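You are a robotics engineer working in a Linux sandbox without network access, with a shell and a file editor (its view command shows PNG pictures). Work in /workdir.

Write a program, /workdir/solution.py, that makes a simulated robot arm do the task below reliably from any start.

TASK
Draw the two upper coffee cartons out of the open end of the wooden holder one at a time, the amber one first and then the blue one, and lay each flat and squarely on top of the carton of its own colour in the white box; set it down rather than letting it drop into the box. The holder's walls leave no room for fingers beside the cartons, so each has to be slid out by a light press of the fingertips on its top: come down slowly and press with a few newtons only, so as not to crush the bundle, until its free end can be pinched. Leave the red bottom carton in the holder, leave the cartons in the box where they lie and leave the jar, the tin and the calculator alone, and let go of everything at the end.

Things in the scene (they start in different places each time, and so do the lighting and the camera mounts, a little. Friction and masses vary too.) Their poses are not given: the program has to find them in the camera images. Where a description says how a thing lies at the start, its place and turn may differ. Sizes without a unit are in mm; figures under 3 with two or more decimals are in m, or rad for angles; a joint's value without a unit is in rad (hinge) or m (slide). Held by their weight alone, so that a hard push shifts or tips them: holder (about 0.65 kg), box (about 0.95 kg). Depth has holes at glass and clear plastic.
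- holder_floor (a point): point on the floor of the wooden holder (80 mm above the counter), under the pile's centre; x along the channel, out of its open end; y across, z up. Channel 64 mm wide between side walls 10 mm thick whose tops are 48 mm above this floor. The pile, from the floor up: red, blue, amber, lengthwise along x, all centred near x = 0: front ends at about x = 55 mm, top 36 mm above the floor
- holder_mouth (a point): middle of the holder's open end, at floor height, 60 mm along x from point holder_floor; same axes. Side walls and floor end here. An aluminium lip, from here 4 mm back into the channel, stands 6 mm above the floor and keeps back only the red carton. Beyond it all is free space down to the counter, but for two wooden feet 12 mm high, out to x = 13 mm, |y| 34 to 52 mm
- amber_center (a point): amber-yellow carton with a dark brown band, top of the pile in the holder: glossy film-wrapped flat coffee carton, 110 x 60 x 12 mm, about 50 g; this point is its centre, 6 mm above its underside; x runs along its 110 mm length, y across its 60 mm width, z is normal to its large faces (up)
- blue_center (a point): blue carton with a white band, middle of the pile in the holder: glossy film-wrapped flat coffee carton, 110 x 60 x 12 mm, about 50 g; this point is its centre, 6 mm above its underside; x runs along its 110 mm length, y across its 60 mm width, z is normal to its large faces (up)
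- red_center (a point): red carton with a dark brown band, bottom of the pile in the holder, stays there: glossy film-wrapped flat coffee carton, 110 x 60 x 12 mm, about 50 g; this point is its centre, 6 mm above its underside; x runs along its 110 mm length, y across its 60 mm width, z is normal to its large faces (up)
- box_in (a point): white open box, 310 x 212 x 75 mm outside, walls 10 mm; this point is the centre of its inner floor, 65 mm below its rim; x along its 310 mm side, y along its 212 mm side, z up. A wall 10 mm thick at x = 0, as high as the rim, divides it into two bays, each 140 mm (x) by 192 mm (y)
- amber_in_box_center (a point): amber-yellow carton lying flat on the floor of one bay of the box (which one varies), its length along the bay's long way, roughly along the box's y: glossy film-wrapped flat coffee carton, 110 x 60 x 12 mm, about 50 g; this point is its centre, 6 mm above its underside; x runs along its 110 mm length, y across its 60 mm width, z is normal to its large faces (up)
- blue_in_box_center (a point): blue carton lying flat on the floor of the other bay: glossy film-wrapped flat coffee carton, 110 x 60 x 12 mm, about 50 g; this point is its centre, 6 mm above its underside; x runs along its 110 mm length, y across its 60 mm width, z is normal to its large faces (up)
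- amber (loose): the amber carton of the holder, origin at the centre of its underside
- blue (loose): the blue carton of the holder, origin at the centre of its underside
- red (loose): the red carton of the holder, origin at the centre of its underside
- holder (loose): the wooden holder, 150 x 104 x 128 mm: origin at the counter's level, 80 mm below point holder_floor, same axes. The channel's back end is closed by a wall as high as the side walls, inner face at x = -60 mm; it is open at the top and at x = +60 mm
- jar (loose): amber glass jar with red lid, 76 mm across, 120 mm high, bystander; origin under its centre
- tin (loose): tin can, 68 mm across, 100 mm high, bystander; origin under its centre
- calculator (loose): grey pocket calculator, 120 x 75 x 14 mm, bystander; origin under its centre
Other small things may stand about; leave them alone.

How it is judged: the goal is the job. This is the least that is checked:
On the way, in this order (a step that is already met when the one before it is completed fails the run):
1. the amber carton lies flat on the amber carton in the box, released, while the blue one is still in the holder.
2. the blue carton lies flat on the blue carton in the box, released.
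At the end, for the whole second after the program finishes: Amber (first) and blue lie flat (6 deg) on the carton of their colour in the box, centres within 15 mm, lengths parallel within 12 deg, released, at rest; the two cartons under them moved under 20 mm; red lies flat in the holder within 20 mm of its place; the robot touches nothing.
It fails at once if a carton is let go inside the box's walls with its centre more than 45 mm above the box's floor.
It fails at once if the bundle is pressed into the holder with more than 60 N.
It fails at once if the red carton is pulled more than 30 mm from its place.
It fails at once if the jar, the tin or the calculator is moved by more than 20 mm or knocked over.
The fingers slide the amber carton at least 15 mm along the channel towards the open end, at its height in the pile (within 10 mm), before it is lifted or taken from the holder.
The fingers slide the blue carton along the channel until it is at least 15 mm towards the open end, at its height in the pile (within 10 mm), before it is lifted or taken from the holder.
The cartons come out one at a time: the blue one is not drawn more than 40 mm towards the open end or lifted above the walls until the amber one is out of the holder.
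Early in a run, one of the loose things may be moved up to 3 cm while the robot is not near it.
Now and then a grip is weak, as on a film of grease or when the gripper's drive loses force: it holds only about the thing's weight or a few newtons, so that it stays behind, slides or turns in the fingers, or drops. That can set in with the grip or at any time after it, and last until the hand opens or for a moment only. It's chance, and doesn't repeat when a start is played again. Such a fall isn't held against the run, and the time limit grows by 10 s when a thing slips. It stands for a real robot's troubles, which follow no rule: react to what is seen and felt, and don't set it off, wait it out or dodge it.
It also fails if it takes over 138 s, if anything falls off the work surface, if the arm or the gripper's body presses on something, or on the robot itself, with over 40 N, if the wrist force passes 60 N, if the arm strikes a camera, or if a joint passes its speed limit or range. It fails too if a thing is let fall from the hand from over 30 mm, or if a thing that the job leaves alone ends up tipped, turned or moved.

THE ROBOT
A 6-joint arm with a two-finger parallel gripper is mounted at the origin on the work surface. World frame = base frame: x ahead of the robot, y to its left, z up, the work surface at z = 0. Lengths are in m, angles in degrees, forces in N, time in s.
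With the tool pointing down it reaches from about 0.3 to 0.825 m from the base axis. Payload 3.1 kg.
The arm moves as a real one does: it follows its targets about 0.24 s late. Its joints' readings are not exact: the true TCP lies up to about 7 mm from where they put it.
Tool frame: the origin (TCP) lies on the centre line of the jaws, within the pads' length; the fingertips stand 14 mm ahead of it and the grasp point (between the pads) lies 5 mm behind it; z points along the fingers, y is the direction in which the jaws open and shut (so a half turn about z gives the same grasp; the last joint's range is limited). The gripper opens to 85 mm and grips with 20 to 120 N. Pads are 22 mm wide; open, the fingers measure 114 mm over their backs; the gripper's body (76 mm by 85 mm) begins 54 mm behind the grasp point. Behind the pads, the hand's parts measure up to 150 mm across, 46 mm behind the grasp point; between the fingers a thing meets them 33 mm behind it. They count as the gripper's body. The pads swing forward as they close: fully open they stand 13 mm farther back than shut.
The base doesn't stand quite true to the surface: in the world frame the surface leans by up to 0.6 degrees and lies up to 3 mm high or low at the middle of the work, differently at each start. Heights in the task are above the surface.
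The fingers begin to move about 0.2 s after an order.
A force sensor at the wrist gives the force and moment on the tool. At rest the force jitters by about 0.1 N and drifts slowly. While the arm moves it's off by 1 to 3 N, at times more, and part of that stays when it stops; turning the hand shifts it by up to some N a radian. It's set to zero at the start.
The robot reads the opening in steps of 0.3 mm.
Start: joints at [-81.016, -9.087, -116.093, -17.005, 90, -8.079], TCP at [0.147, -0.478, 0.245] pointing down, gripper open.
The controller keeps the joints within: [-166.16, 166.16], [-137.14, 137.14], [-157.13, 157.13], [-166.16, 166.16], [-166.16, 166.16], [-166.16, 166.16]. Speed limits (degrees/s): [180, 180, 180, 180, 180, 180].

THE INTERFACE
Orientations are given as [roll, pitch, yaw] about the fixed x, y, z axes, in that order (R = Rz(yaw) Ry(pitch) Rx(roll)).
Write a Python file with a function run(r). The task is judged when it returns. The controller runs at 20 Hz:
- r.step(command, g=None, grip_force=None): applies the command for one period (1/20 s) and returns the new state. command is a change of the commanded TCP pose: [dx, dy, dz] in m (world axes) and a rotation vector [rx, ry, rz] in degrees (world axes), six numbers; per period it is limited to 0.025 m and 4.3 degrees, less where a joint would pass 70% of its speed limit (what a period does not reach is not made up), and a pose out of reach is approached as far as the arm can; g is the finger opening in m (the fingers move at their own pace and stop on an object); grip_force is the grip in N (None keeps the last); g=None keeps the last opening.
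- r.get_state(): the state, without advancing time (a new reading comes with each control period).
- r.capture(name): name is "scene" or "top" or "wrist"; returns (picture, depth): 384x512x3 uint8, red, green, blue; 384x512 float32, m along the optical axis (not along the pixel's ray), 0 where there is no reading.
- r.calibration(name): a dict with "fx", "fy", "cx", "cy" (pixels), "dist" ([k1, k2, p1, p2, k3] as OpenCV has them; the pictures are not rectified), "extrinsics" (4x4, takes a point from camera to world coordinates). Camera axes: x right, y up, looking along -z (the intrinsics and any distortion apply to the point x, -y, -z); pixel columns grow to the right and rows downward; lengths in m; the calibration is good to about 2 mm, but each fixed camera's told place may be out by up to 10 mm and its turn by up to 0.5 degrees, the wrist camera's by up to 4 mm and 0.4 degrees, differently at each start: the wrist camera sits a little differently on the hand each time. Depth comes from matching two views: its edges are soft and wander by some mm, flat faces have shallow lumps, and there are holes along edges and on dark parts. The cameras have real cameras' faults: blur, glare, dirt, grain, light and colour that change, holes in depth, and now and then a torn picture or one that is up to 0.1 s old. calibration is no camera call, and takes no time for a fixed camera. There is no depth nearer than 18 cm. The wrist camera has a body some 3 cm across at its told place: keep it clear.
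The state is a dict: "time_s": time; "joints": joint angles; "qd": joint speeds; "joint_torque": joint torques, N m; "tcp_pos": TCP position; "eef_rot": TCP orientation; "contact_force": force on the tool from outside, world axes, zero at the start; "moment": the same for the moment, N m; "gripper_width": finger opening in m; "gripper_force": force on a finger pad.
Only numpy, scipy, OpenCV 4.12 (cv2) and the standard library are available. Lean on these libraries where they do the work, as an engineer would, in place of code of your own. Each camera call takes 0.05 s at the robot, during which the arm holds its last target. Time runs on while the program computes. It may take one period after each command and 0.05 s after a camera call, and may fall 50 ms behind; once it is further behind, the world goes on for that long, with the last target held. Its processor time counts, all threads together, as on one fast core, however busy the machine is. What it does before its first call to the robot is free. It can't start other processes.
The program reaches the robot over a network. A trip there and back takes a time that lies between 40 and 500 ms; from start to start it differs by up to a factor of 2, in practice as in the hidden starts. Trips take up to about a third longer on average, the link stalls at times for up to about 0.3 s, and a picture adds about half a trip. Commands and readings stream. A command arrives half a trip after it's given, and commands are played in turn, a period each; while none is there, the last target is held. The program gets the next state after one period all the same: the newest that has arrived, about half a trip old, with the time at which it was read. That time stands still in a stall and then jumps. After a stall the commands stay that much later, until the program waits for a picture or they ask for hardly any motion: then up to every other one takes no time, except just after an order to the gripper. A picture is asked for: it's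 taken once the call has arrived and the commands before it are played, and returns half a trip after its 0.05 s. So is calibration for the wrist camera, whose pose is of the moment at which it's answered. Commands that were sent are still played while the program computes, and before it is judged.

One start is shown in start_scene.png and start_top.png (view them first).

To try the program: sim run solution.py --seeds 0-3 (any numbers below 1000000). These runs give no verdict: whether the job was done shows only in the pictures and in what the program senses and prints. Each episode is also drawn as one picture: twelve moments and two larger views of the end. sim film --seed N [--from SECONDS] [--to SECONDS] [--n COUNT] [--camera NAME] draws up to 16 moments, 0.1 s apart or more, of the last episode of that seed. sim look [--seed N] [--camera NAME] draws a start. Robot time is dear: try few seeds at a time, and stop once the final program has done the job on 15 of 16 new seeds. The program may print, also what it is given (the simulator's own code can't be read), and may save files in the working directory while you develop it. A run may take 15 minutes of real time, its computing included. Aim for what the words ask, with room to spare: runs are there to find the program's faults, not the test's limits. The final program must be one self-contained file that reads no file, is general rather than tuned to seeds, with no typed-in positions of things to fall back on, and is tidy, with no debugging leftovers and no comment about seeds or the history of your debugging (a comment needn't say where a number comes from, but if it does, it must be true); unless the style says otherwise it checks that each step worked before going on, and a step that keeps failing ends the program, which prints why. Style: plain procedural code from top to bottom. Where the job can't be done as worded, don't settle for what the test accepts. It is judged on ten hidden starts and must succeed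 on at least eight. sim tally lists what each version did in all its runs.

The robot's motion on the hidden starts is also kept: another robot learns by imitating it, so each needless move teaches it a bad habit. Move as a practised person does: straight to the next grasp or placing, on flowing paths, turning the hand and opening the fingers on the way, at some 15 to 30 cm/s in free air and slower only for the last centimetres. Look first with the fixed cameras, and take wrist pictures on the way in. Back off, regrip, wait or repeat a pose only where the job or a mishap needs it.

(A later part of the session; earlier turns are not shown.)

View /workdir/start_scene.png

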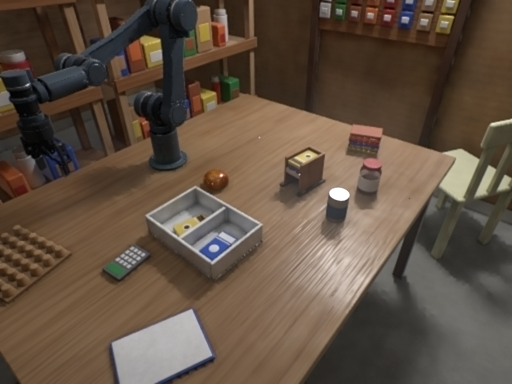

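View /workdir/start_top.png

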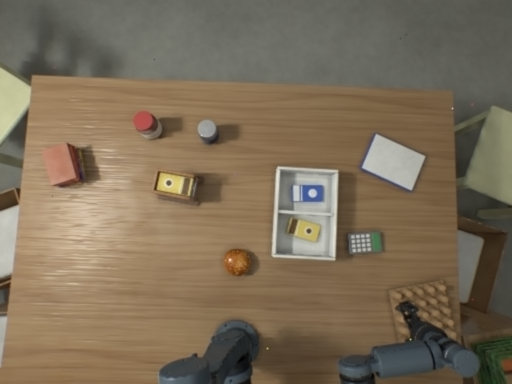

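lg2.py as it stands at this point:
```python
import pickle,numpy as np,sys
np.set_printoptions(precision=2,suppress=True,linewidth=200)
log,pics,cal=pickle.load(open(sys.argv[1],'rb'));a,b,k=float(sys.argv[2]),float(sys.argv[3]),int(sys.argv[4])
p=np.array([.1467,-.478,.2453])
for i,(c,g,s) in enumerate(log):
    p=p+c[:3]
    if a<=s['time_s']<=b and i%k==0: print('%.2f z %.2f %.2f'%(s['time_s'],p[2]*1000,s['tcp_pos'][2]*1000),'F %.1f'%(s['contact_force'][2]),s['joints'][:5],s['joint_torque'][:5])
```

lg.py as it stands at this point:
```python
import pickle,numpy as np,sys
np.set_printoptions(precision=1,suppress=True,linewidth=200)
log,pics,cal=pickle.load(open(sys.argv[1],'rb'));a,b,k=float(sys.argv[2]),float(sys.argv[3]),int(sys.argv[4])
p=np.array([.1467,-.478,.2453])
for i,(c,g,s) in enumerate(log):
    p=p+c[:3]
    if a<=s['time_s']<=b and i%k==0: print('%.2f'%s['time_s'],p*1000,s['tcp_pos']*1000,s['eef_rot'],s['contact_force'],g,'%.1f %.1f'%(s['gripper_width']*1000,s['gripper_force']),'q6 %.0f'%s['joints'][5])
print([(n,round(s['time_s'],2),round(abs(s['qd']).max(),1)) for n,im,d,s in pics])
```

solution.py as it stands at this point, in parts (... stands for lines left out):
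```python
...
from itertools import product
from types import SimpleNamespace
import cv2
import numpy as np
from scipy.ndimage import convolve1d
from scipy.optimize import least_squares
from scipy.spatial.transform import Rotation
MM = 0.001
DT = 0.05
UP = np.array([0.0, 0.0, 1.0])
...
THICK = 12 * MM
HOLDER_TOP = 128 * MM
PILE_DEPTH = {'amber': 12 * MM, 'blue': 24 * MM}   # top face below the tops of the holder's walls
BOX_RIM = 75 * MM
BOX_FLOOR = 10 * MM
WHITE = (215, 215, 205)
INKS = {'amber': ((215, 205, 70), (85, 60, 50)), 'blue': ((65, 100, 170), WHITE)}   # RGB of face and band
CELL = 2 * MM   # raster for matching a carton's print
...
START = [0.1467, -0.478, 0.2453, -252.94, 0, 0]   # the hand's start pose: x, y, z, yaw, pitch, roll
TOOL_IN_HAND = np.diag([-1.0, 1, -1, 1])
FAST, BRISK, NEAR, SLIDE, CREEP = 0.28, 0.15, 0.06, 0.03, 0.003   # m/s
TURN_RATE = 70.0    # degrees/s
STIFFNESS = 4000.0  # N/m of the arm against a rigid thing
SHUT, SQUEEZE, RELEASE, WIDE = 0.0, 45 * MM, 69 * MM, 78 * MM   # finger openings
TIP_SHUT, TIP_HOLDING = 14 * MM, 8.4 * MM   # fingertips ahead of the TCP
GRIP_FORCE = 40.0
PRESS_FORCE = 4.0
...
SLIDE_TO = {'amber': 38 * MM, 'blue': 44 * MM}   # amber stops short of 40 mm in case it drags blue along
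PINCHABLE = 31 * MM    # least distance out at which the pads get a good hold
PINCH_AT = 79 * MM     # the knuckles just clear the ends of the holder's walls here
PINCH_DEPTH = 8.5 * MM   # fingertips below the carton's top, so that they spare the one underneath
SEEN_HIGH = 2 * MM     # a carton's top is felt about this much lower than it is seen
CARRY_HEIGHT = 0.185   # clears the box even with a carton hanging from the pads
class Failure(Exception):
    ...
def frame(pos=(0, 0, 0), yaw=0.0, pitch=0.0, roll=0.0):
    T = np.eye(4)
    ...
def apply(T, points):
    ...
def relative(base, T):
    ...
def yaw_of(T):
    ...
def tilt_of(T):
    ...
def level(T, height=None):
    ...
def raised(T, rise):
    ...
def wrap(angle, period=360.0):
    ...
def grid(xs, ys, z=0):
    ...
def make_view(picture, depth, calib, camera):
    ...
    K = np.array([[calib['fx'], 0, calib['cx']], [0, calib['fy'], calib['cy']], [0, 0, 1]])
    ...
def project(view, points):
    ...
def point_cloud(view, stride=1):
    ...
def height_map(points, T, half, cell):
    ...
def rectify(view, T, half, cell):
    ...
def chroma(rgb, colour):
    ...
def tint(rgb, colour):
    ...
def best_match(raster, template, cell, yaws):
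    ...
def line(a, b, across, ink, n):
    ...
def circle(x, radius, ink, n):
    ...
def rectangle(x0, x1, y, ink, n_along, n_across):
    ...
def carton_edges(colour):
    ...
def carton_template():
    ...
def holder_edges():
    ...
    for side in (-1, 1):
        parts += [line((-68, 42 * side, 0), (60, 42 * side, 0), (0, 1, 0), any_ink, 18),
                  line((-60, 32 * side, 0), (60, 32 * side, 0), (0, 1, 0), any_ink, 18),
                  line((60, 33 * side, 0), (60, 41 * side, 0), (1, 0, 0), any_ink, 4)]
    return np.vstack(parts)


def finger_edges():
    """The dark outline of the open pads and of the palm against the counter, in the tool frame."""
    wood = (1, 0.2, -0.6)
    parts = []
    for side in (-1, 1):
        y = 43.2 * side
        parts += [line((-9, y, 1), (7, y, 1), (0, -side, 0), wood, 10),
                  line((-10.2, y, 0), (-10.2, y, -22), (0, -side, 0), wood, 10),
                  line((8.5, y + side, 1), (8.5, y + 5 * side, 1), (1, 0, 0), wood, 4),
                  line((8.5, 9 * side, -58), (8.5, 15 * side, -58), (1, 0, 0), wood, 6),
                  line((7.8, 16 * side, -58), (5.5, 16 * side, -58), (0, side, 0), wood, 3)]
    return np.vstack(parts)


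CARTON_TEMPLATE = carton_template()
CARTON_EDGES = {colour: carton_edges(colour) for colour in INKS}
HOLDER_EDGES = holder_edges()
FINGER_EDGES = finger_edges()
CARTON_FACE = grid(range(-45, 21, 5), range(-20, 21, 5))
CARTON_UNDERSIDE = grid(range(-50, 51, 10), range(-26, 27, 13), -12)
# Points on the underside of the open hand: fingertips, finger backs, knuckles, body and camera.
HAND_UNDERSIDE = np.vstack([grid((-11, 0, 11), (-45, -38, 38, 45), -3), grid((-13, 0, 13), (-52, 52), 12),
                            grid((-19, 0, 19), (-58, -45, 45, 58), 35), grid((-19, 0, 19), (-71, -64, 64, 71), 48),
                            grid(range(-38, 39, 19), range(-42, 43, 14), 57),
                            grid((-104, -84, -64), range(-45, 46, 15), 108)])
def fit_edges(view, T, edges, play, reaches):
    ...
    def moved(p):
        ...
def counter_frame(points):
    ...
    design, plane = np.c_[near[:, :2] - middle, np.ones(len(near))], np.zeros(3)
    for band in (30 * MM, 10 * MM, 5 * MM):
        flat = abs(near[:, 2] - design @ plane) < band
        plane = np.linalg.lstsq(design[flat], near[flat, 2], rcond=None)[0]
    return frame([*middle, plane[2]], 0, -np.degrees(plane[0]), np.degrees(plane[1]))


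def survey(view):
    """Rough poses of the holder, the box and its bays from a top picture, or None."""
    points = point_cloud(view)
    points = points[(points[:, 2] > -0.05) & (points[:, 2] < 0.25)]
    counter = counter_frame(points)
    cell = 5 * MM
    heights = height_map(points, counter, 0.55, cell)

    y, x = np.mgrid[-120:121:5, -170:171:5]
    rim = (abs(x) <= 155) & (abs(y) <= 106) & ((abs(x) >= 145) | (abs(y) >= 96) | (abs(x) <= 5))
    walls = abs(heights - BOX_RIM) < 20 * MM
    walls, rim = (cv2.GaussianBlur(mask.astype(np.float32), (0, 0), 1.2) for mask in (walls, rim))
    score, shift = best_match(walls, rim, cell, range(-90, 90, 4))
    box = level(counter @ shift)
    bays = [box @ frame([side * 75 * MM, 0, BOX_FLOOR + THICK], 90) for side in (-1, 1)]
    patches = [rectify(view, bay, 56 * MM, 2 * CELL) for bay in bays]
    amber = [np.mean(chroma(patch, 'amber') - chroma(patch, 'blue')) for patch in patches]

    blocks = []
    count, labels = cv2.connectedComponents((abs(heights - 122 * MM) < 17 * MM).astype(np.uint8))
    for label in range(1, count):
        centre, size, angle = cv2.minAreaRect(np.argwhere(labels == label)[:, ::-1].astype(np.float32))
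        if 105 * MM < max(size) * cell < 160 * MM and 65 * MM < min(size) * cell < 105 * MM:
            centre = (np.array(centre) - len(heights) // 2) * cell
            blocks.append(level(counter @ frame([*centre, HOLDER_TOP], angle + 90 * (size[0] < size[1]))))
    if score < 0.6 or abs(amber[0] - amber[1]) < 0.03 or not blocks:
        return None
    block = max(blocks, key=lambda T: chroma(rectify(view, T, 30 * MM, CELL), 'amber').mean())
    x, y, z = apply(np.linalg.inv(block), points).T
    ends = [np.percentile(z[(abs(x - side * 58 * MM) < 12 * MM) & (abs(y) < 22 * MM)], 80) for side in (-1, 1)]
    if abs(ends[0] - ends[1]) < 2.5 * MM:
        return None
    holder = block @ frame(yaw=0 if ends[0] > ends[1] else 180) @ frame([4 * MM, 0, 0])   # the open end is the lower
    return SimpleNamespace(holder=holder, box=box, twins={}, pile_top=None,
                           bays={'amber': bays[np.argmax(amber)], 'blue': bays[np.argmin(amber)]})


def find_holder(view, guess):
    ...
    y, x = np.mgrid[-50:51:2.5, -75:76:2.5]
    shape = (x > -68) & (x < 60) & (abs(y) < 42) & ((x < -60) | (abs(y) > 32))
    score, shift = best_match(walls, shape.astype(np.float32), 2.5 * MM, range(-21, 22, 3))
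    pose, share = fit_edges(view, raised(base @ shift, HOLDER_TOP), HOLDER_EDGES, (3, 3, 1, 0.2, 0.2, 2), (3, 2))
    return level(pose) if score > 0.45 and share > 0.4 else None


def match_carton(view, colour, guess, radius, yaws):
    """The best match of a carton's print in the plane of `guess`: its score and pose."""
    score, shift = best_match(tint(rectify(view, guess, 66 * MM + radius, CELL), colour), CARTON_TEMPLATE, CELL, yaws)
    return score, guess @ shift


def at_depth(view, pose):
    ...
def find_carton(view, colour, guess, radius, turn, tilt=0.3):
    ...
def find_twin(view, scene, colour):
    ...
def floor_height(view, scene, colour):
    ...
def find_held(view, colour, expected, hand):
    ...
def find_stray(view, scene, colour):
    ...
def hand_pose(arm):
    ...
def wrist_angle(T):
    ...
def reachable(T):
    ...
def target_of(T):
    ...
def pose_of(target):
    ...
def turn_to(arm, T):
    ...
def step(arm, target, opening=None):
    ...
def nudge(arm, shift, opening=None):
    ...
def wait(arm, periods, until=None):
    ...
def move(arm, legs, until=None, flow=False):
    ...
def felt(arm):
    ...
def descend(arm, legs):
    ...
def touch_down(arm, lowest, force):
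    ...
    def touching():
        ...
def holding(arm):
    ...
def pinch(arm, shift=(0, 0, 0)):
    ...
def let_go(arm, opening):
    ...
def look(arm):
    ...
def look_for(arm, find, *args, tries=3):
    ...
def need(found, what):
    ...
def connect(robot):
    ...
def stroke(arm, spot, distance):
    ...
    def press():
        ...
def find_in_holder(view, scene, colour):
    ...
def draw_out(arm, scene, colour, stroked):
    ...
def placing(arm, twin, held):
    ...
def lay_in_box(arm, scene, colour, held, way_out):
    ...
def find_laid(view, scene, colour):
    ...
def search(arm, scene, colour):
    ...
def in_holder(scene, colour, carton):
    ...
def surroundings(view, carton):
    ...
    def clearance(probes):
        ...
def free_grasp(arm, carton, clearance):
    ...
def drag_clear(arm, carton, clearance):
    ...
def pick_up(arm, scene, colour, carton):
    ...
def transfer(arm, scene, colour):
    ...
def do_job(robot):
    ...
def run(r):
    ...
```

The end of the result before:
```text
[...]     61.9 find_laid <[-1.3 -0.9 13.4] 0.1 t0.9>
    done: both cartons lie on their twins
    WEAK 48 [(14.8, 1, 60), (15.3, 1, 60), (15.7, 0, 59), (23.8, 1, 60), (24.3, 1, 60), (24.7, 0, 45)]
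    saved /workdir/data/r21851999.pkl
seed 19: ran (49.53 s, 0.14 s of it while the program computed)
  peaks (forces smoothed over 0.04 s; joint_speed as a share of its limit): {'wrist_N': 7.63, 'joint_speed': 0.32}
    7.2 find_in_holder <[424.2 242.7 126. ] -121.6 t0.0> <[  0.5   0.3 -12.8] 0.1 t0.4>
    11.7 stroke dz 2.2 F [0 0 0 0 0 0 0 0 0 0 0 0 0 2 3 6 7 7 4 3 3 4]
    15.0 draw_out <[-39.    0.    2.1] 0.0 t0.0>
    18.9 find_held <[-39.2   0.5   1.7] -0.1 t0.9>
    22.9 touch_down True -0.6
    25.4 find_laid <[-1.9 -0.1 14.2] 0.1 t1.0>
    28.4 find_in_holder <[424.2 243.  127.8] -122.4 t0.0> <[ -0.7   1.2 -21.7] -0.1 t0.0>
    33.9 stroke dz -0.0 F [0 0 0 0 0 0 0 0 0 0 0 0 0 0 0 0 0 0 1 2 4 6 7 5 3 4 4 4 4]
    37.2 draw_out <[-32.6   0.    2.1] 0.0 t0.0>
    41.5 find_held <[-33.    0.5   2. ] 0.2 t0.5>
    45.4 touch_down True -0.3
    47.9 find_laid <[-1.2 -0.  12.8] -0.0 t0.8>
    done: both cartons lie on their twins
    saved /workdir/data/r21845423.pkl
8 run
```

```bash
cd /workdir; sim film --seed 16 --from 19 --to 32.3 --n 16 --camera wrist; ls -t pics | head -3
```

```text
picture: /workdir/pics/part_0_16.png
part_0_16.png
film_42_19.png
film_42_18.png
```

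View /workdir/pics/part_0_16.png

View /workdir/pics/film_42_16.png

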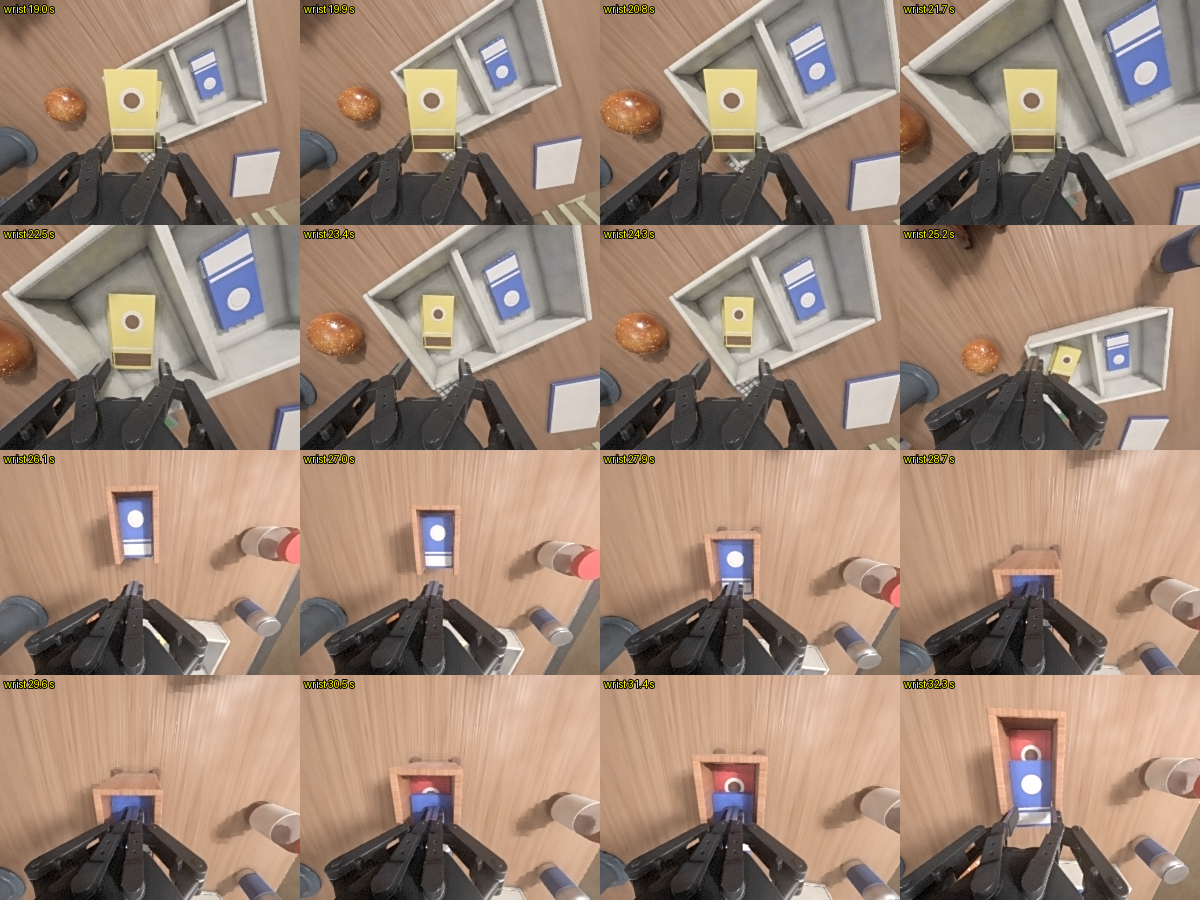

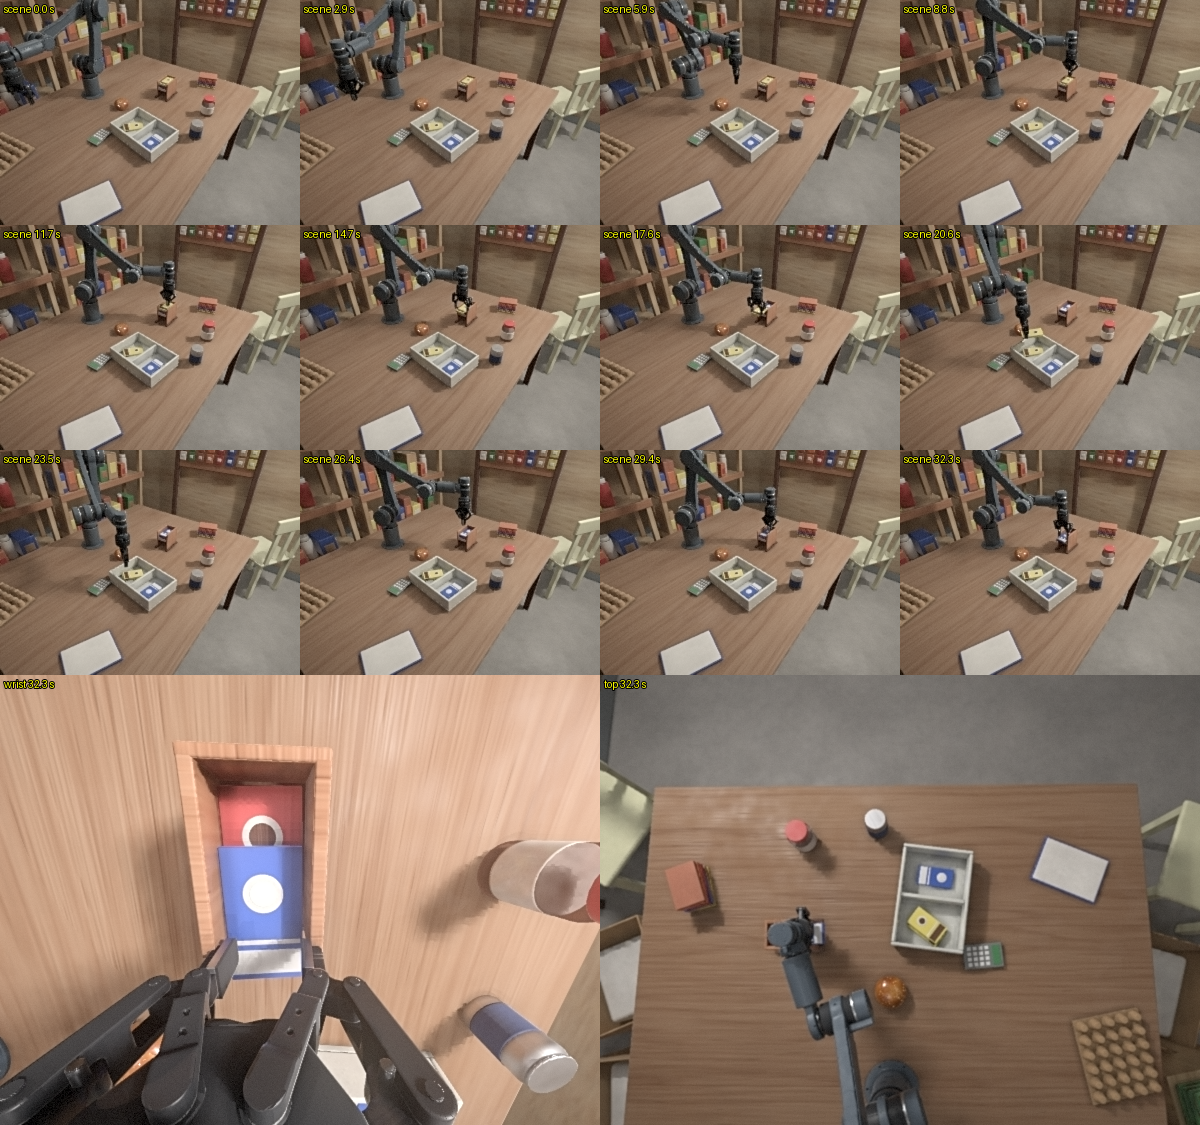

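```bash
cd /workdir; python3 lg2.py data/r21832959.pkl 9.5 12.6 2;  python3 lg.py data/r21832959.pkl 12.6 17 3; python3 lg.py data/r21851999.pkl 14 16.5 2
```

```text
9.52 z 125.98 127.63 F -0.2 [ 17.31  25.45 -97.41 -32.86  90.02] [ -3.89 -18.51  10.13  -7.29   0.73]
9.62 z 125.68 127.31 F -0.2 [ 17.21  25.49 -97.41 -32.9   90.02] [ -3.85 -18.55  10.14  -7.27   0.73]
9.72 z 125.38 127.04 F -0.2 [ 17.12  25.52 -97.42 -32.94  90.02] [ -3.85 -18.52  10.08  -7.24   0.6 ]
9.82 z 125.08 126.73 F -0.1 [ 17.02  25.55 -97.43 -32.98  90.02] [ -3.87 -18.54  10.1   -7.22   0.52]
9.91 z 124.78 126.46 F -0.4 [ 16.93  25.58 -97.44 -33.02  90.02] [ -3.95 -18.5   10.05  -7.34   0.57]
10.02 z 124.48 126.14 F -0.4 [ 16.81  25.62 -97.44 -33.06  90.02] [ -3.86 -18.48  10.08  -7.29   0.42]
10.12 z 124.18 125.80 F 0.0 [ 16.7   25.66 -97.45 -33.1   90.02] [ -3.78 -18.56   9.99  -7.21   0.44]
10.21 z 123.88 125.55 F -0.2 [ 16.61  25.69 -97.45 -33.14  90.02] [ -3.84 -18.63  10.05  -7.3    0.33]
10.31 z 123.58 125.26 F 0.3 [ 16.51  25.72 -97.46 -33.18  90.03] [ -3.89 -18.55  10.07  -7.19   0.26]
10.42 z 124.18 125.29 F 1.4 [ 16.4   25.74 -97.45 -33.24  90.2 ] [ -4.03 -17.93   9.81  -7.07   0.13]
10.49 z 124.62 125.28 F 2.4 [ 16.32  25.76 -97.45 -33.27  90.39] [ -4.1  -17.41   9.54  -6.93  -0.53]
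10.62 z 124.60 125.23 F 4.2 [ 16.28  25.79 -97.44 -33.34  90.3 ] [ -4.35 -16.54   9.14  -6.51  -0.99]
10.70 z 124.56 125.18 F 5.8 [ 16.33  25.81 -97.43 -33.37  90.15] [ -4.27 -15.54   8.84  -6.45  -0.77]
10.82 z 124.58 125.21 F 6.1 [ 16.33  25.82 -97.43 -33.4   90.16] [ -4.32 -15.48   9.42  -6.21  -0.73]
10.91 z 124.65 125.18 F 6.4 [ 16.33  25.82 -97.43 -33.4   90.16] [ -4.34 -16.15  10.37  -5.67  -0.75]
11.01 z 124.69 125.18 F 5.8 [ 16.22  25.82 -97.43 -33.4   90.18] [ -5.25 -16.02  11.43  -5.22  -0.76]
11.12 z 124.75 125.23 F 5.9 [ 16.03  25.82 -97.43 -33.4   90.18] [ -5.43 -15.19  12.42  -4.8   -0.69]
11.21 z 124.81 125.23 F 5.3 [ 15.84  25.82 -97.43 -33.4   90.18] [ -5.35 -14.28  13.49  -4.55  -0.71]
11.32 z 124.86 125.23 F 7.8 [ 15.59  25.83 -97.42 -33.41  90.19] [ -5.55 -14.86  14.91  -4.28  -0.81]
11.42 z 124.92 125.22 F 8.8 [ 15.36  25.84 -97.41 -33.42  90.2 ] [ -6.09 -14.    16.3   -3.97  -0.8 ]
11.53 z 125.05 125.21 F 9.8 [ 15.1   25.85 -97.4  -33.42  90.21] [ -6.29 -13.34  18.02  -3.59  -0.68]
11.62 z 125.17 125.22 F 11.2 [ 14.88  25.85 -97.4  -33.43  90.21] [ -6.36 -12.72  19.53  -3.09  -0.73]
11.72 z 125.27 125.24 F 10.7 [ 14.65  25.87 -97.36 -33.43  90.21] [ -6.35 -12.96  19.28  -2.97  -0.77]
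11.82 z 125.89 125.25 F 10.1 [ 14.45  25.9  -97.33 -33.43  90.21] [ -6.31 -13.17  19.53  -2.62  -0.77]
11.93 z 127.89 125.27 F 9.9 [ 14.29  25.93 -97.29 -33.42  90.2 ] [ -6.22 -13.37  19.72  -2.25  -0.69]
11.99 z 131.63 125.26 F 10.1 [ 14.21  25.94 -97.28 -33.42  90.2 ] [ -6.17 -13.46  19.84  -1.99  -0.76]
12.11 z 136.62 125.28 F 9.2 [ 14.1   25.95 -97.26 -33.42  90.2 ] [ -5.97 -13.79  20.11  -1.7   -0.7 ]
12.22 z 140.88 125.29 F 8.4 [ 14.04  25.96 -97.25 -33.42  90.2 ] [ -5.87 -15.2   20.48  -1.    -0.71]
12.30 z 142.85 125.31 F 8.3 [ 14.01  25.96 -97.23 -33.4   90.2 ] [ -5.73 -19.14  20.98  -0.31  -0.75]
12.41 z 141.87 125.32 F 7.1 [ 13.98  25.96 -97.13 -33.14  90.19] [ -5.47 -29.31  20.66  -0.25  -0.72]
12.49 z 137.20 125.33 F 6.1 [ 13.93  25.95 -96.99 -32.79  90.18] [ -6.   -36.54  21.17  -0.26  -0.75]
12.67 [643.4 172.7 125.7] [619.3 217.8 127.8] [-179.3   -0.3  115.6] [-0.4  1.1  0.3] 0.078 0.0 0.0 q6 -102
12.82 [643.1 173.3 116.4] [628.8 202.5 137. ] [-179.8   -0.1  115.4] [1.3 0.8 0.4] 0.078 18.3 0.0 q6 -104
12.97 [642.9 173.8 111.8] [637.3 185.1 140.9] [179.9   0.  115.1] [-0.8  0.9  0.9] 0.078 40.7 0.0 q6 -105
13.11 [642.9 173.9 111.1] [643.3 169.5 135. ] [-180.     0.5  114.6] [ 2.  -8.2  0.4] 0.078 61.7 0.0 q6 -106
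13.27 [642.9 173.9 111.1] [645.9 171.6 127.1] [179.7   0.4 115. ] [0.6 0.6 0.3] 0.078 78.1 0.0 q6 -106
13.93 [639.2 172.1 111.9] [643.1 173.3 111.4] [180.    0.  115.2] [0.3 0.6 0. ] 0.045 78.1 0.0 q6 -106
14.08 [639.2 172.1 111.9] [643.  173.8 111.2] [180.    0.  115.2] [ 0.4  0.7 -0.1] 0.045 78.1 0.0 q6 -106
14.21 [639.2 172.1 111.9] [642.9 173.9 111.2] [180.    0.  115.2] [ 0.3  0.6 -0.1] 0.045 78.1 0.0 q6 -106
14.38 [639.2 172.1 111.9] [640.2 173.4 107.8] [-179.7   -0.1  115.2] [ 0.5  0.8 -0.7] 0.045 76.7 0.0 q6 -106
14.53 [639.2 172.1 111.9] [639.  173.2 108.1] [-179.7   -0.1  115.3] [-0.2 -0.  -0.4] 0.045 59.0 46.6 q6 -106
14.68 [639.3 172.  112.3] [638.7 173.1 109.9] [-179.8   -0.   115.3] [ 0.3  0.5 -0.6] 0.045 59.0 46.6 q6 -106
14.83 [639.9 170.7 114.1] [638.8 173.1 111.1] [-179.9   -0.   115.3] [ 0.3  0.6 -0.5] 0.045 59.0 46.6 q6 -106
14.97 [642.7 164.7 116.5] [638.8 173.2 111.6] [-180.     0.   115.3] [ 0.3  0.7 -0.5] 0.045 59.0 46.6 q6 -106
15.13 [649.  151.3 117.6] [638.9 173.  112. ] [-180.    -0.   115.3] [ 0.6  0.4 -0.6] 0.045 59.0 46.6 q6 -106
15.28 [656.6 135.1 118.3] [639.5 171.7 112.9] [179.9   0.  115.3] [ 0.1  0.9 -0.5] 0.045 59.0 46.6 q6 -106
15.43 [664.3 118.8 119. ] [639.7 169.2 113.3] [180.   -0.4 115. ] [ 1.4  4.1 -0.7] 0.045 59.0 46.6 q6 -106
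15.59 [671.8 102.8 121.8] [643.8 163.4 116.8] [179.9  -0.3 115.6] [0.2 0.2 0.3] 0.045 59.0 46.6 q6 -108
15.73 [678.6  88.1 135.9] [652.1 148.3 121.8] [179.6  -0.  115.4] [-0.7  1.4 -0.3] 0.045 59.0 46.6 q6 -109
15.88 [679.4  71.3 156.7] [659.8 128.9 120.6] [179.8  -0.  115.1] [-0.2  0.4 -0.9] 0.045 59.0 46.6 q6 -110
16.03 [664.   44.5 167.4] [667.3 110.9 121.1] [180.  -0. 115.] [-0.8  0.6 -0.8] 0.045 59.0 46.6 q6 -112
16.17 [639.1  11.8 171.3] [673.9  95.4 127.1] [-179.9    0.1  114.8] [ 0.2 -0.1 -0.6] 0.045 59.0 46.6 q6 -113
16.32 [613.6 -21.4 174.7] [676.8  80.4 138.3] [-179.4    0.   114.6] [ 0.3  1.8 -1.8] 0.045 59.0 46.6 q6 -114
16.47 [588.  -54.5 178.2] [675.2  62.5 159.7] [179.8   0.3 113.2] [0.3 0.4 0.8] 0.045 59.0 46.6 q6 -114
16.63 [562.6 -87.5 181.6] [656.2  34.7 170.6] [179.8   0.3 109.9] [ 1.9  2.5 -0.7] 0.045 59.0 46.6 q6 -113
16.77 [ 543.2 -112.8  184.2] [633.7   5.4 174.5] [-180.     0.2  105.9] [1.2 0.7 0.6] 0.045 59.0 46.6 q6 -112
16.93 [ 537.2 -120.5  185. ] [607.9 -30.1 179.2] [180.    0.2 101. ] [ 0.6 -0.3  1.2] 0.045 59.0 46.6 q6 -110
[('wrist', 0.63, np.float64(0.2)), ('top', 1.09, np.float64(0.1)), ('wrist', 3.99, np.float64(0.8)), ('wrist', 6.61, np.float64(1.0)), ('wrist', 13.88, np.float64(0.5)), ('wrist', 17.73, np.float64(0.9)), ('wrist', 22.64, np.float64(0.5)), ('wrist', 25.02, np.float64(0.8)), ('wrist', 32.73, np.float64(0.2)), ('wrist', 36.53, np.float64(0.6)), ('wrist', 41.9, np.float64(0.5))]
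14.03 [553.7 119.5 115. ] [553.  119.9 114.9] [180.    0.   59.5] [ 1.6 -2.   0.1] 0.045 78.1 0.0 q6 -54
14.14 [553.7 119.5 115. ] [553.  119.9 114.9] [180.    0.   59.5] [ 1.6 -2.1  0. ] 0.045 78.1 0.0 q6 -54
14.22 [553.7 119.5 115. ] [553.  119.9 114.8] [180.    0.   59.5] [ 1.7 -2.2 -0.1] 0.045 78.1 0.0 q6 -54
14.33 [553.7 119.5 115. ] [553.  119.9 114.5] [-180.     0.    59.5] [ 1.7 -2.1 -0.1] 0.045 76.7 0.0 q6 -54
14.40 [553.7 119.5 115. ] [552.9 119.9 114.4] [-180.     0.    59.5] [ 1.5 -2.1  0.1] 0.045 67.7 0.0 q6 -54
14.53 [553.7 119.4 115. ] [553.1 119.9 114.6] [-180.    -0.    59.6] [ 2.1 -2.6  3.9] 0.045 58.7 44.9 q6 -54
14.63 [553.6 119.3 115.3] [553.1 120.  114.7] [-180.    -0.    59.6] [ 1.4 -2.1  2.8] 0.045 58.7 44.7 q6 -54
14.72 [553.3 118.7 116.4] [553.  119.9 114.4] [-179.9   -0.    59.5] [ 1.6 -2.3 -0.6] 0.045 59.0 36.6 q6 -54
14.84 [552.2 116.9 118.1] [552.9 119.9 114.3] [-179.9   -0.    59.5] [ 1.7 -2.  -0. ] 0.045 60.1 1.2 q6 -54
14.93 [549.6 112.4 119.6] [552.9 119.9 114.3] [-179.9    0.    59.5] [ 1.6 -2.  -0.1] 0.045 60.1 0.9 q6 -54
15.04 [544.9 104.4 120.4] [552.9 119.9 114.3] [-179.9    0.    59.5] [ 1.6 -2.1 -0.2] 0.045 60.1 0.9 q6 -54
15.10 [539.   94.5 120.9] [552.9 119.9 114.3] [-179.9    0.    59.6] [ 1.7 -2.1 -0.1] 0.045 60.1 0.9 q6 -54
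15.23 [532.9  84.1 121.4] [552.8 119.9 114.2] [-179.9    0.    59.6] [ 1.7 -2.2  0.1] 0.045 60.1 0.9 q6 -55
15.33 [526.8  73.8 121.8] [552.  119.3 113.8] [-179.7    0.1   59.7] [ 1.1 -1.8 -1.3] 0.045 60.1 0.9 q6 -55
15.43 [520.8  63.5 122.4] [552.8 116.9 118.5] [179.9  -0.1  59.7] [ 2.  -1.6  1.1] 0.045 60.1 0.4 q6 -55
15.53 [514.8  53.3 124.8] [549.2 112.1 120.2] [179.9  -0.1  59.8] [ 2.1 -1.1 -0.5] 0.045 60.1 0.8 q6 -55
15.62 [509.1  43.6 132.5] [544.7 106.5 120.7] [180.   -0.1  59.9] [ 2.1 -2.1 -1.1] 0.045 60.1 0.9 q6 -56
15.72 [504.4  33.8 145.6] [538.2  96.6 120.9] [-179.8   -0.2   59.8] [ 3.6 -2.4 -1. ] 0.045 59.2 0.4 q6 -57
15.84 [503.4  27.8 152.5] [531.   83.5 120.9] [-179.7   -0.    59.6] [ 1.4 -1.8 -0.4] 0.045 45.3 0.0 q6 -58
15.93 [503.4  27.8 154.8] [526.5  74.6 121.6] [-179.8   -0.    59.6] [ 1.6 -2.1  0.6] 0.045 45.0 0.0 q6 -59
16.02 [503.4  27.8 162.2] [521.1  64.2 123.4] [-179.9   -0.    59.5] [ 1.1 -3.1 -0.2] 0.078 45.0 0.0 q6 -60
16.14 [503.4  27.8 174.9] [515.5  52.4 130. ] [179.8  -0.1  59.5] [ 2.2 -1.8 -1.1] 0.078 45.0 0.0 q6 -62
16.24 [503.4  27.8 189.7] [510.8  42.4 138.6] [179.8  -0.2  59.6] [ 2.2 -2.3 -0.5] 0.078 45.0 0.0 q6 -63
16.33 [503.4  27.8 203.9] [508.2  34.6 146.3] [179.7  -0.2  59.6] [ 2.5 -2.5 -0.2] 0.078 45.0 0.0 q6 -64
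16.44 [503.4  27.8 214.4] [505.2  28.  150.9] [179.9  -0.1  59.5] [ 1.6 -1.6  0.2] 0.078 45.0 0.0 q6 -64
16.50 [503.4  27.8 219.1] [503.2  25.1 152.5] [-180.     0.2   59.4] [ 3.  -2.5  0.4] 0.078 45.0 0.0 q6 -64
[('wrist', 0.75, np.float64(0.1)), ('top', 1.28, np.float64(0.1)), ('wrist', 4.26, np.float64(1.6)), ('wrist', 6.84, np.float64(0.4)), ('wrist', 13.78, np.float64(0.2)), ('wrist', 17.51, np.float64(0.7)), ('wrist', 19.05, np.float64(0.4)), ('wrist', 20.53, np.float64(0.4)), ('wrist', 22.61, np.float64(0.2)), ('wrist', 26.34, np.float64(0.4)), ('wrist', 27.88, np.float64(0.4)), ('wrist', 29.38, np.float64(0.3)), ('wrist', 31.47, np.float64(0.2)), ('wrist', 35.73, np.float64(1.1)), ('wrist', 41.41, np.float64(0.4)), ('wrist', 44.08, np.float64(0.9)), ('wrist', 51.84, np.float64(0.3)), ('wrist', 56.04, np.float64(0.8)), ('wrist', 61.85, np.float64(0.7))]
```

```bash
cd /workdir; python3 - <<'E'
s=open('solution.py').read()
s=s.replace('''def finger_edges():''','''def box_edges():
    """The rim of the box and the top of its dividing wall."""
    return np.vstack([rectangle(x0, x1, y, (0, 0, 0), n, 14) for x0, x1, y, n in
                      ((-155, 155, 106, 20), (-145, -5, 96, 10), (5, 145, 96, 10))])


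def finger_edges():''').replace("FINGER_EDGES = finger_edges()","BOX_EDGES = box_edges()\nFINGER_EDGES = finger_edges()")
a=s.index("    y, x = np.mgrid[-120:121:5");b=s.index("    box = level(counter @ shift)")
s=s[:a]+"    score, shift = match_box(heights, cell, range(-90, 90, 4))\n"+s[b:]
s=s.replace('''def survey(view):''','''def match_box(heights, cell, yaws):
    """The best match of the box's walls in a height map: its score and pose."""
    y, x = np.mgrid[-120:121:cell / MM, -170:171:cell / MM]
    rim = (abs(x) <= 155) & (abs(y) <= 106) & ((abs(x) >= 145) | (abs(y) >= 96) | (abs(x) <= 5))
    walls = abs(heights - BOX_RIM) < 20 * MM
    walls, rim = (cv2.GaussianBlur(mask.astype(np.float32), (0, 0), 1.2) for mask in (walls, rim))
    return best_match(walls, rim, cell, yaws)


def survey(view):''')
s=s.replace('''def match_carton(''','''def find_box(view, guess, floor):
    """The box's exact pose near `guess`, given the height of its floor; `guess` itself if it is not clear."""
    base = level(guess, floor - BOX_FLOOR)
    score, shift = match_box(height_map(point_cloud(view, 2), base, 0.2, 5 * MM), 5 * MM, range(-6, 7, 2))
    pose, share = fit_edges(view, raised(base @ shift, BOX_RIM), BOX_EDGES, (4, 4, 2, 0.2, 0.2, 2), (3, 2))
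    DBG.append((score,share,relative(base@shift,pose)[:3,3]*1000))
    return level(pose, base[2, 3]) if score > 0.4 and share > 0.35 else guess
DBG=[]

def match_carton(''')
open('solution.py','w').write(s)
E
cat > t6.py <<'E'
from solution import *
import pickle,glob
np.set_printoptions(precision=1,suppress=True,linewidth=200)
seen=set()
def tool(s): return frame(s['tcp_pos'],*s['eef_rot'][::-1])
for f in sorted(glob.glob('data/r*.pkl')):
    log,pics,cal=pickle.load(open(f,'rb'));key=round(cal['top']['extrinsics'][0,3],5)
    if key in seen or len(pics)<10: continue
    seen.add(key)
    n,im,d,s=[p for p in pics if p[0]=='top'][0];S=survey(make_view(im,d,cal['top'],cal['top']['extrinsics']))
    X=np.linalg.inv(tool(pics[0][3]))@cal['wrist']['extrinsics']
    T,sh=fit_edges(make_view(*pics[0][1:3],cal['wrist'],X),np.eye(4),FINGER_EDGES,(3,3,3,.01,.01,.1),(7,4,2));X=relative(T,X)
    n,im,d,s=pics[2];v=make_view(im,d,cal['wrist'],tool(s)@X);out=[]
    A=find_carton(v,'amber',S.bays['amber'],.045,40);B=find_box(v,S.box,A[2,3]-THICK)
    for c in ('amber','blue'):
        C=find_carton(v,c,S.bays[c],.045,40)
        if C is not None: r=relative(B,C);out.append(np.array([r[0,3]*1000-75*np.sign(r[0,3]),r[1,3]*1000,wrap(yaw_of(r)-90,180)]))
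    print(f,'%.2f %.2f'%DBG[-1][:2],DBG[-1][2],(relative(S.box,B)[:2,3]*1000),*out)
E
python3 t6.py
```

```text
data/r21749460.pkl 1.02 0.62 [ 2.9  1.5 74. ] [-2.1 11.5] [ 1.8  1.6 -1.6] [-3.6  9.   2.4]
data/r21749569.pkl 0.72 0.30 [-1.9  0.6 74.6] [0. 0.] [-6.2  1.9  1.5]
data/r21749753.pkl 0.76 0.37 [-1.  -0.2 73.1] [-6.   4.8] [-1.1  2.2  2.5]
data/r21750307.pkl 0.70 0.44 [ 3.6 -1.3 68.5] [ 3.6 -6.3] [-0.  -2.4  4.1]
data/r21756073.pkl 1.02 0.63 [ 2.5  0.8 76. ] [2.5 0.8] [-0.7 -0.1 -2.9] [0.4 8.3 4.1]
data/r21756739.pkl 0.97 0.66 [ 1.5 -0.1 75.3] [1.4 4.9] [ 0.8  6.6 -3.6] [ 0.4 -5.3  3. ]
data/r21757139.pkl 0.72 0.28 [-0.7  1.9 75. ] [0. 0.] [-0.4 19.  -1.5]
data/r21757632.pkl 0.73 0.32 [-0.8  3.1 74.2] [0. 0.] [-2.7  4.6 -2.4]
data/r21778313.pkl 1.02 0.68 [ 2.1  1.7 75.7] [7.  1.9] [-0.4 -3.9  3.5] [-1.8  6.7  1. ]
data/r21779209.pkl 1.06 0.64 [-0.9  1.2 74.7] [9.1 6.2] [-1.2  0.7 -0.2] [ 2.9 -6.9  2.3]
Traceback (most recent call last):
  File "/workdir/t6.py", line 14, in <module>
    A=find_carton(v,'amber',S.bays['amber'],.045,40);B=find_box(v,S.box,A[2,3]-THICK)
                                                                        ~^^^^^
TypeError: 'NoneType' object is not subscriptable
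```

```bash
cd /workdir; sed -i 's/n,im,d,s=pics\[2\];/n,im,d,s=[p for p in pics[2:] if abs(p[3]["qd"]).max()<2.5][0];/' t6.py; python3 t6.py 2>&1 | tail -n +11; for s in 20 21 22 23 24 25 26 27 28 29 30 31 32 33 34 35 36 37 38 39 40 41 42 43; do sim look --seed $s --camera top; done | tail -2
```

```text
Traceback (most recent call last):
  File "/workdir/t6.py", line 14, in <module>
    A=find_carton(v,'amber',S.bays['amber'],.045,40);B=find_box(v,S.box,A[2,3]-THICK)
                                                                        ~^^^^^
TypeError: 'NoneType' object is not subscriptable
picture: /workdir/pics/look_23.png
picture: /workdir/pics/look_24.png
```

```bash
cd /workdir; python3 - <<'E'
s=open('t6.py').read()
s=s.replace("A=find_carton(v,'amber',S.bays['amber'],.045,40);","A=find_carton(v,'amber',S.bays['amber'],.045,40)\n    if A is None:\n        print('NONE',f,[match_carton(v,'amber',S.bays['amber'],.045,e+np.arange(-40,41,4)) for e in (0,180)],S.bays);cv2.imwrite('s.png',im[...,::-1]);continue\n    ")
open('t6.py','w').write(s)
import cv2,numpy as np
L=[cv2.imread('pics/look_%d.png'%i) for i in range(1,25)];print(L[0].shape)
k=L[0].shape[1]/512
L=[cv2.resize(x[int(90*k):int(280*k),int(120*k):int(380*k)],(338,247)) for x in L]
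cv2.imwrite('t.png',np.vstack([np.hstack(L[i:i+6]) for i in range(0,24,6)]))
E
python3 t6.py 2>&1 | tail -n +11
```

View /workdir/t.png

```text
(384, 512, 3)
NONE data/r21780015.pkl [(0.7685407400131226, array([[-0.1, -1. ,  0. ,  0.5],
       [ 1. , -0.1,  0. , -0.1],
       [ 0. ,  0. ,  1. ,  0. ],
       [ 0. ,  0. ,  0. ,  1. ]])), (0.7261146903038025, array([[ 0.1,  1. ,  0. ,  0.5],
       [-1. ,  0.1,  0. , -0.2],
       [ 0. ,  0. ,  1. ,  0. ],
       [ 0. ,  0. ,  0. ,  1. ]]))] {'amber': array([[-0.1, -1. ,  0. ,  0.5],
       [ 1. , -0.1,  0. , -0.2],
       [ 0. ,  0. ,  1. ,  0. ],
       [ 0. ,  0. ,  0. ,  1. ]]), 'blue': array([[-0.1, -1. ,  0. ,  0.6],
       [ 1. , -0.1,  0. , -0.1],
       [ 0. ,  0. ,  1. ,  0. ],
       [ 0. ,  0. ,  0. ,  1. ]])}
data/r21780677.pkl 0.99 0.67 [-0.7  2.4 74.2] [4.3 2.6] [-3.1  7.3  3. ] [1.  7.7 2.8]
data/r21786887.pkl 0.72 0.31 [ 0.1  1.8 76.1] [-0. -0.] [ 1.4 -2.7  4.2]
data/r21786919.pkl 0.77 0.38 [ 1.2  0.1 70.3] [-8.8 -0.2] [-2.7  7.   0.6]
data/r21788247.pkl 0.72 0.40 [-0.4  0.7 72.3] [-0.4  5.7] [ -0.5   8.  -12.6]
data/r21834430.pkl 1.03 0.64 [-1.3  2.  76. ] [-6.3 -3. ] [1.3 9.1 4.3] [-2.1  5.3  0.7]
data/r21843452.pkl 0.99 0.59 [-0.7  2.9 74.4] [14.3 -2.1] [ 2.2  6.5 -0.4] [-1.9 -1.1 -2. ]
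data/r21845423.pkl 0.72 0.35 [-0.9  0.5 72.1] [-5.9  5.5] [-1.  -5.  -6.6]
data/r21851999.pkl 1.02 0.68 [-0.2  1.3 75.1] [-0.4  6.3] [ 2.4 -8.2 -3.8] [-2.2  1.5  0.6]
```

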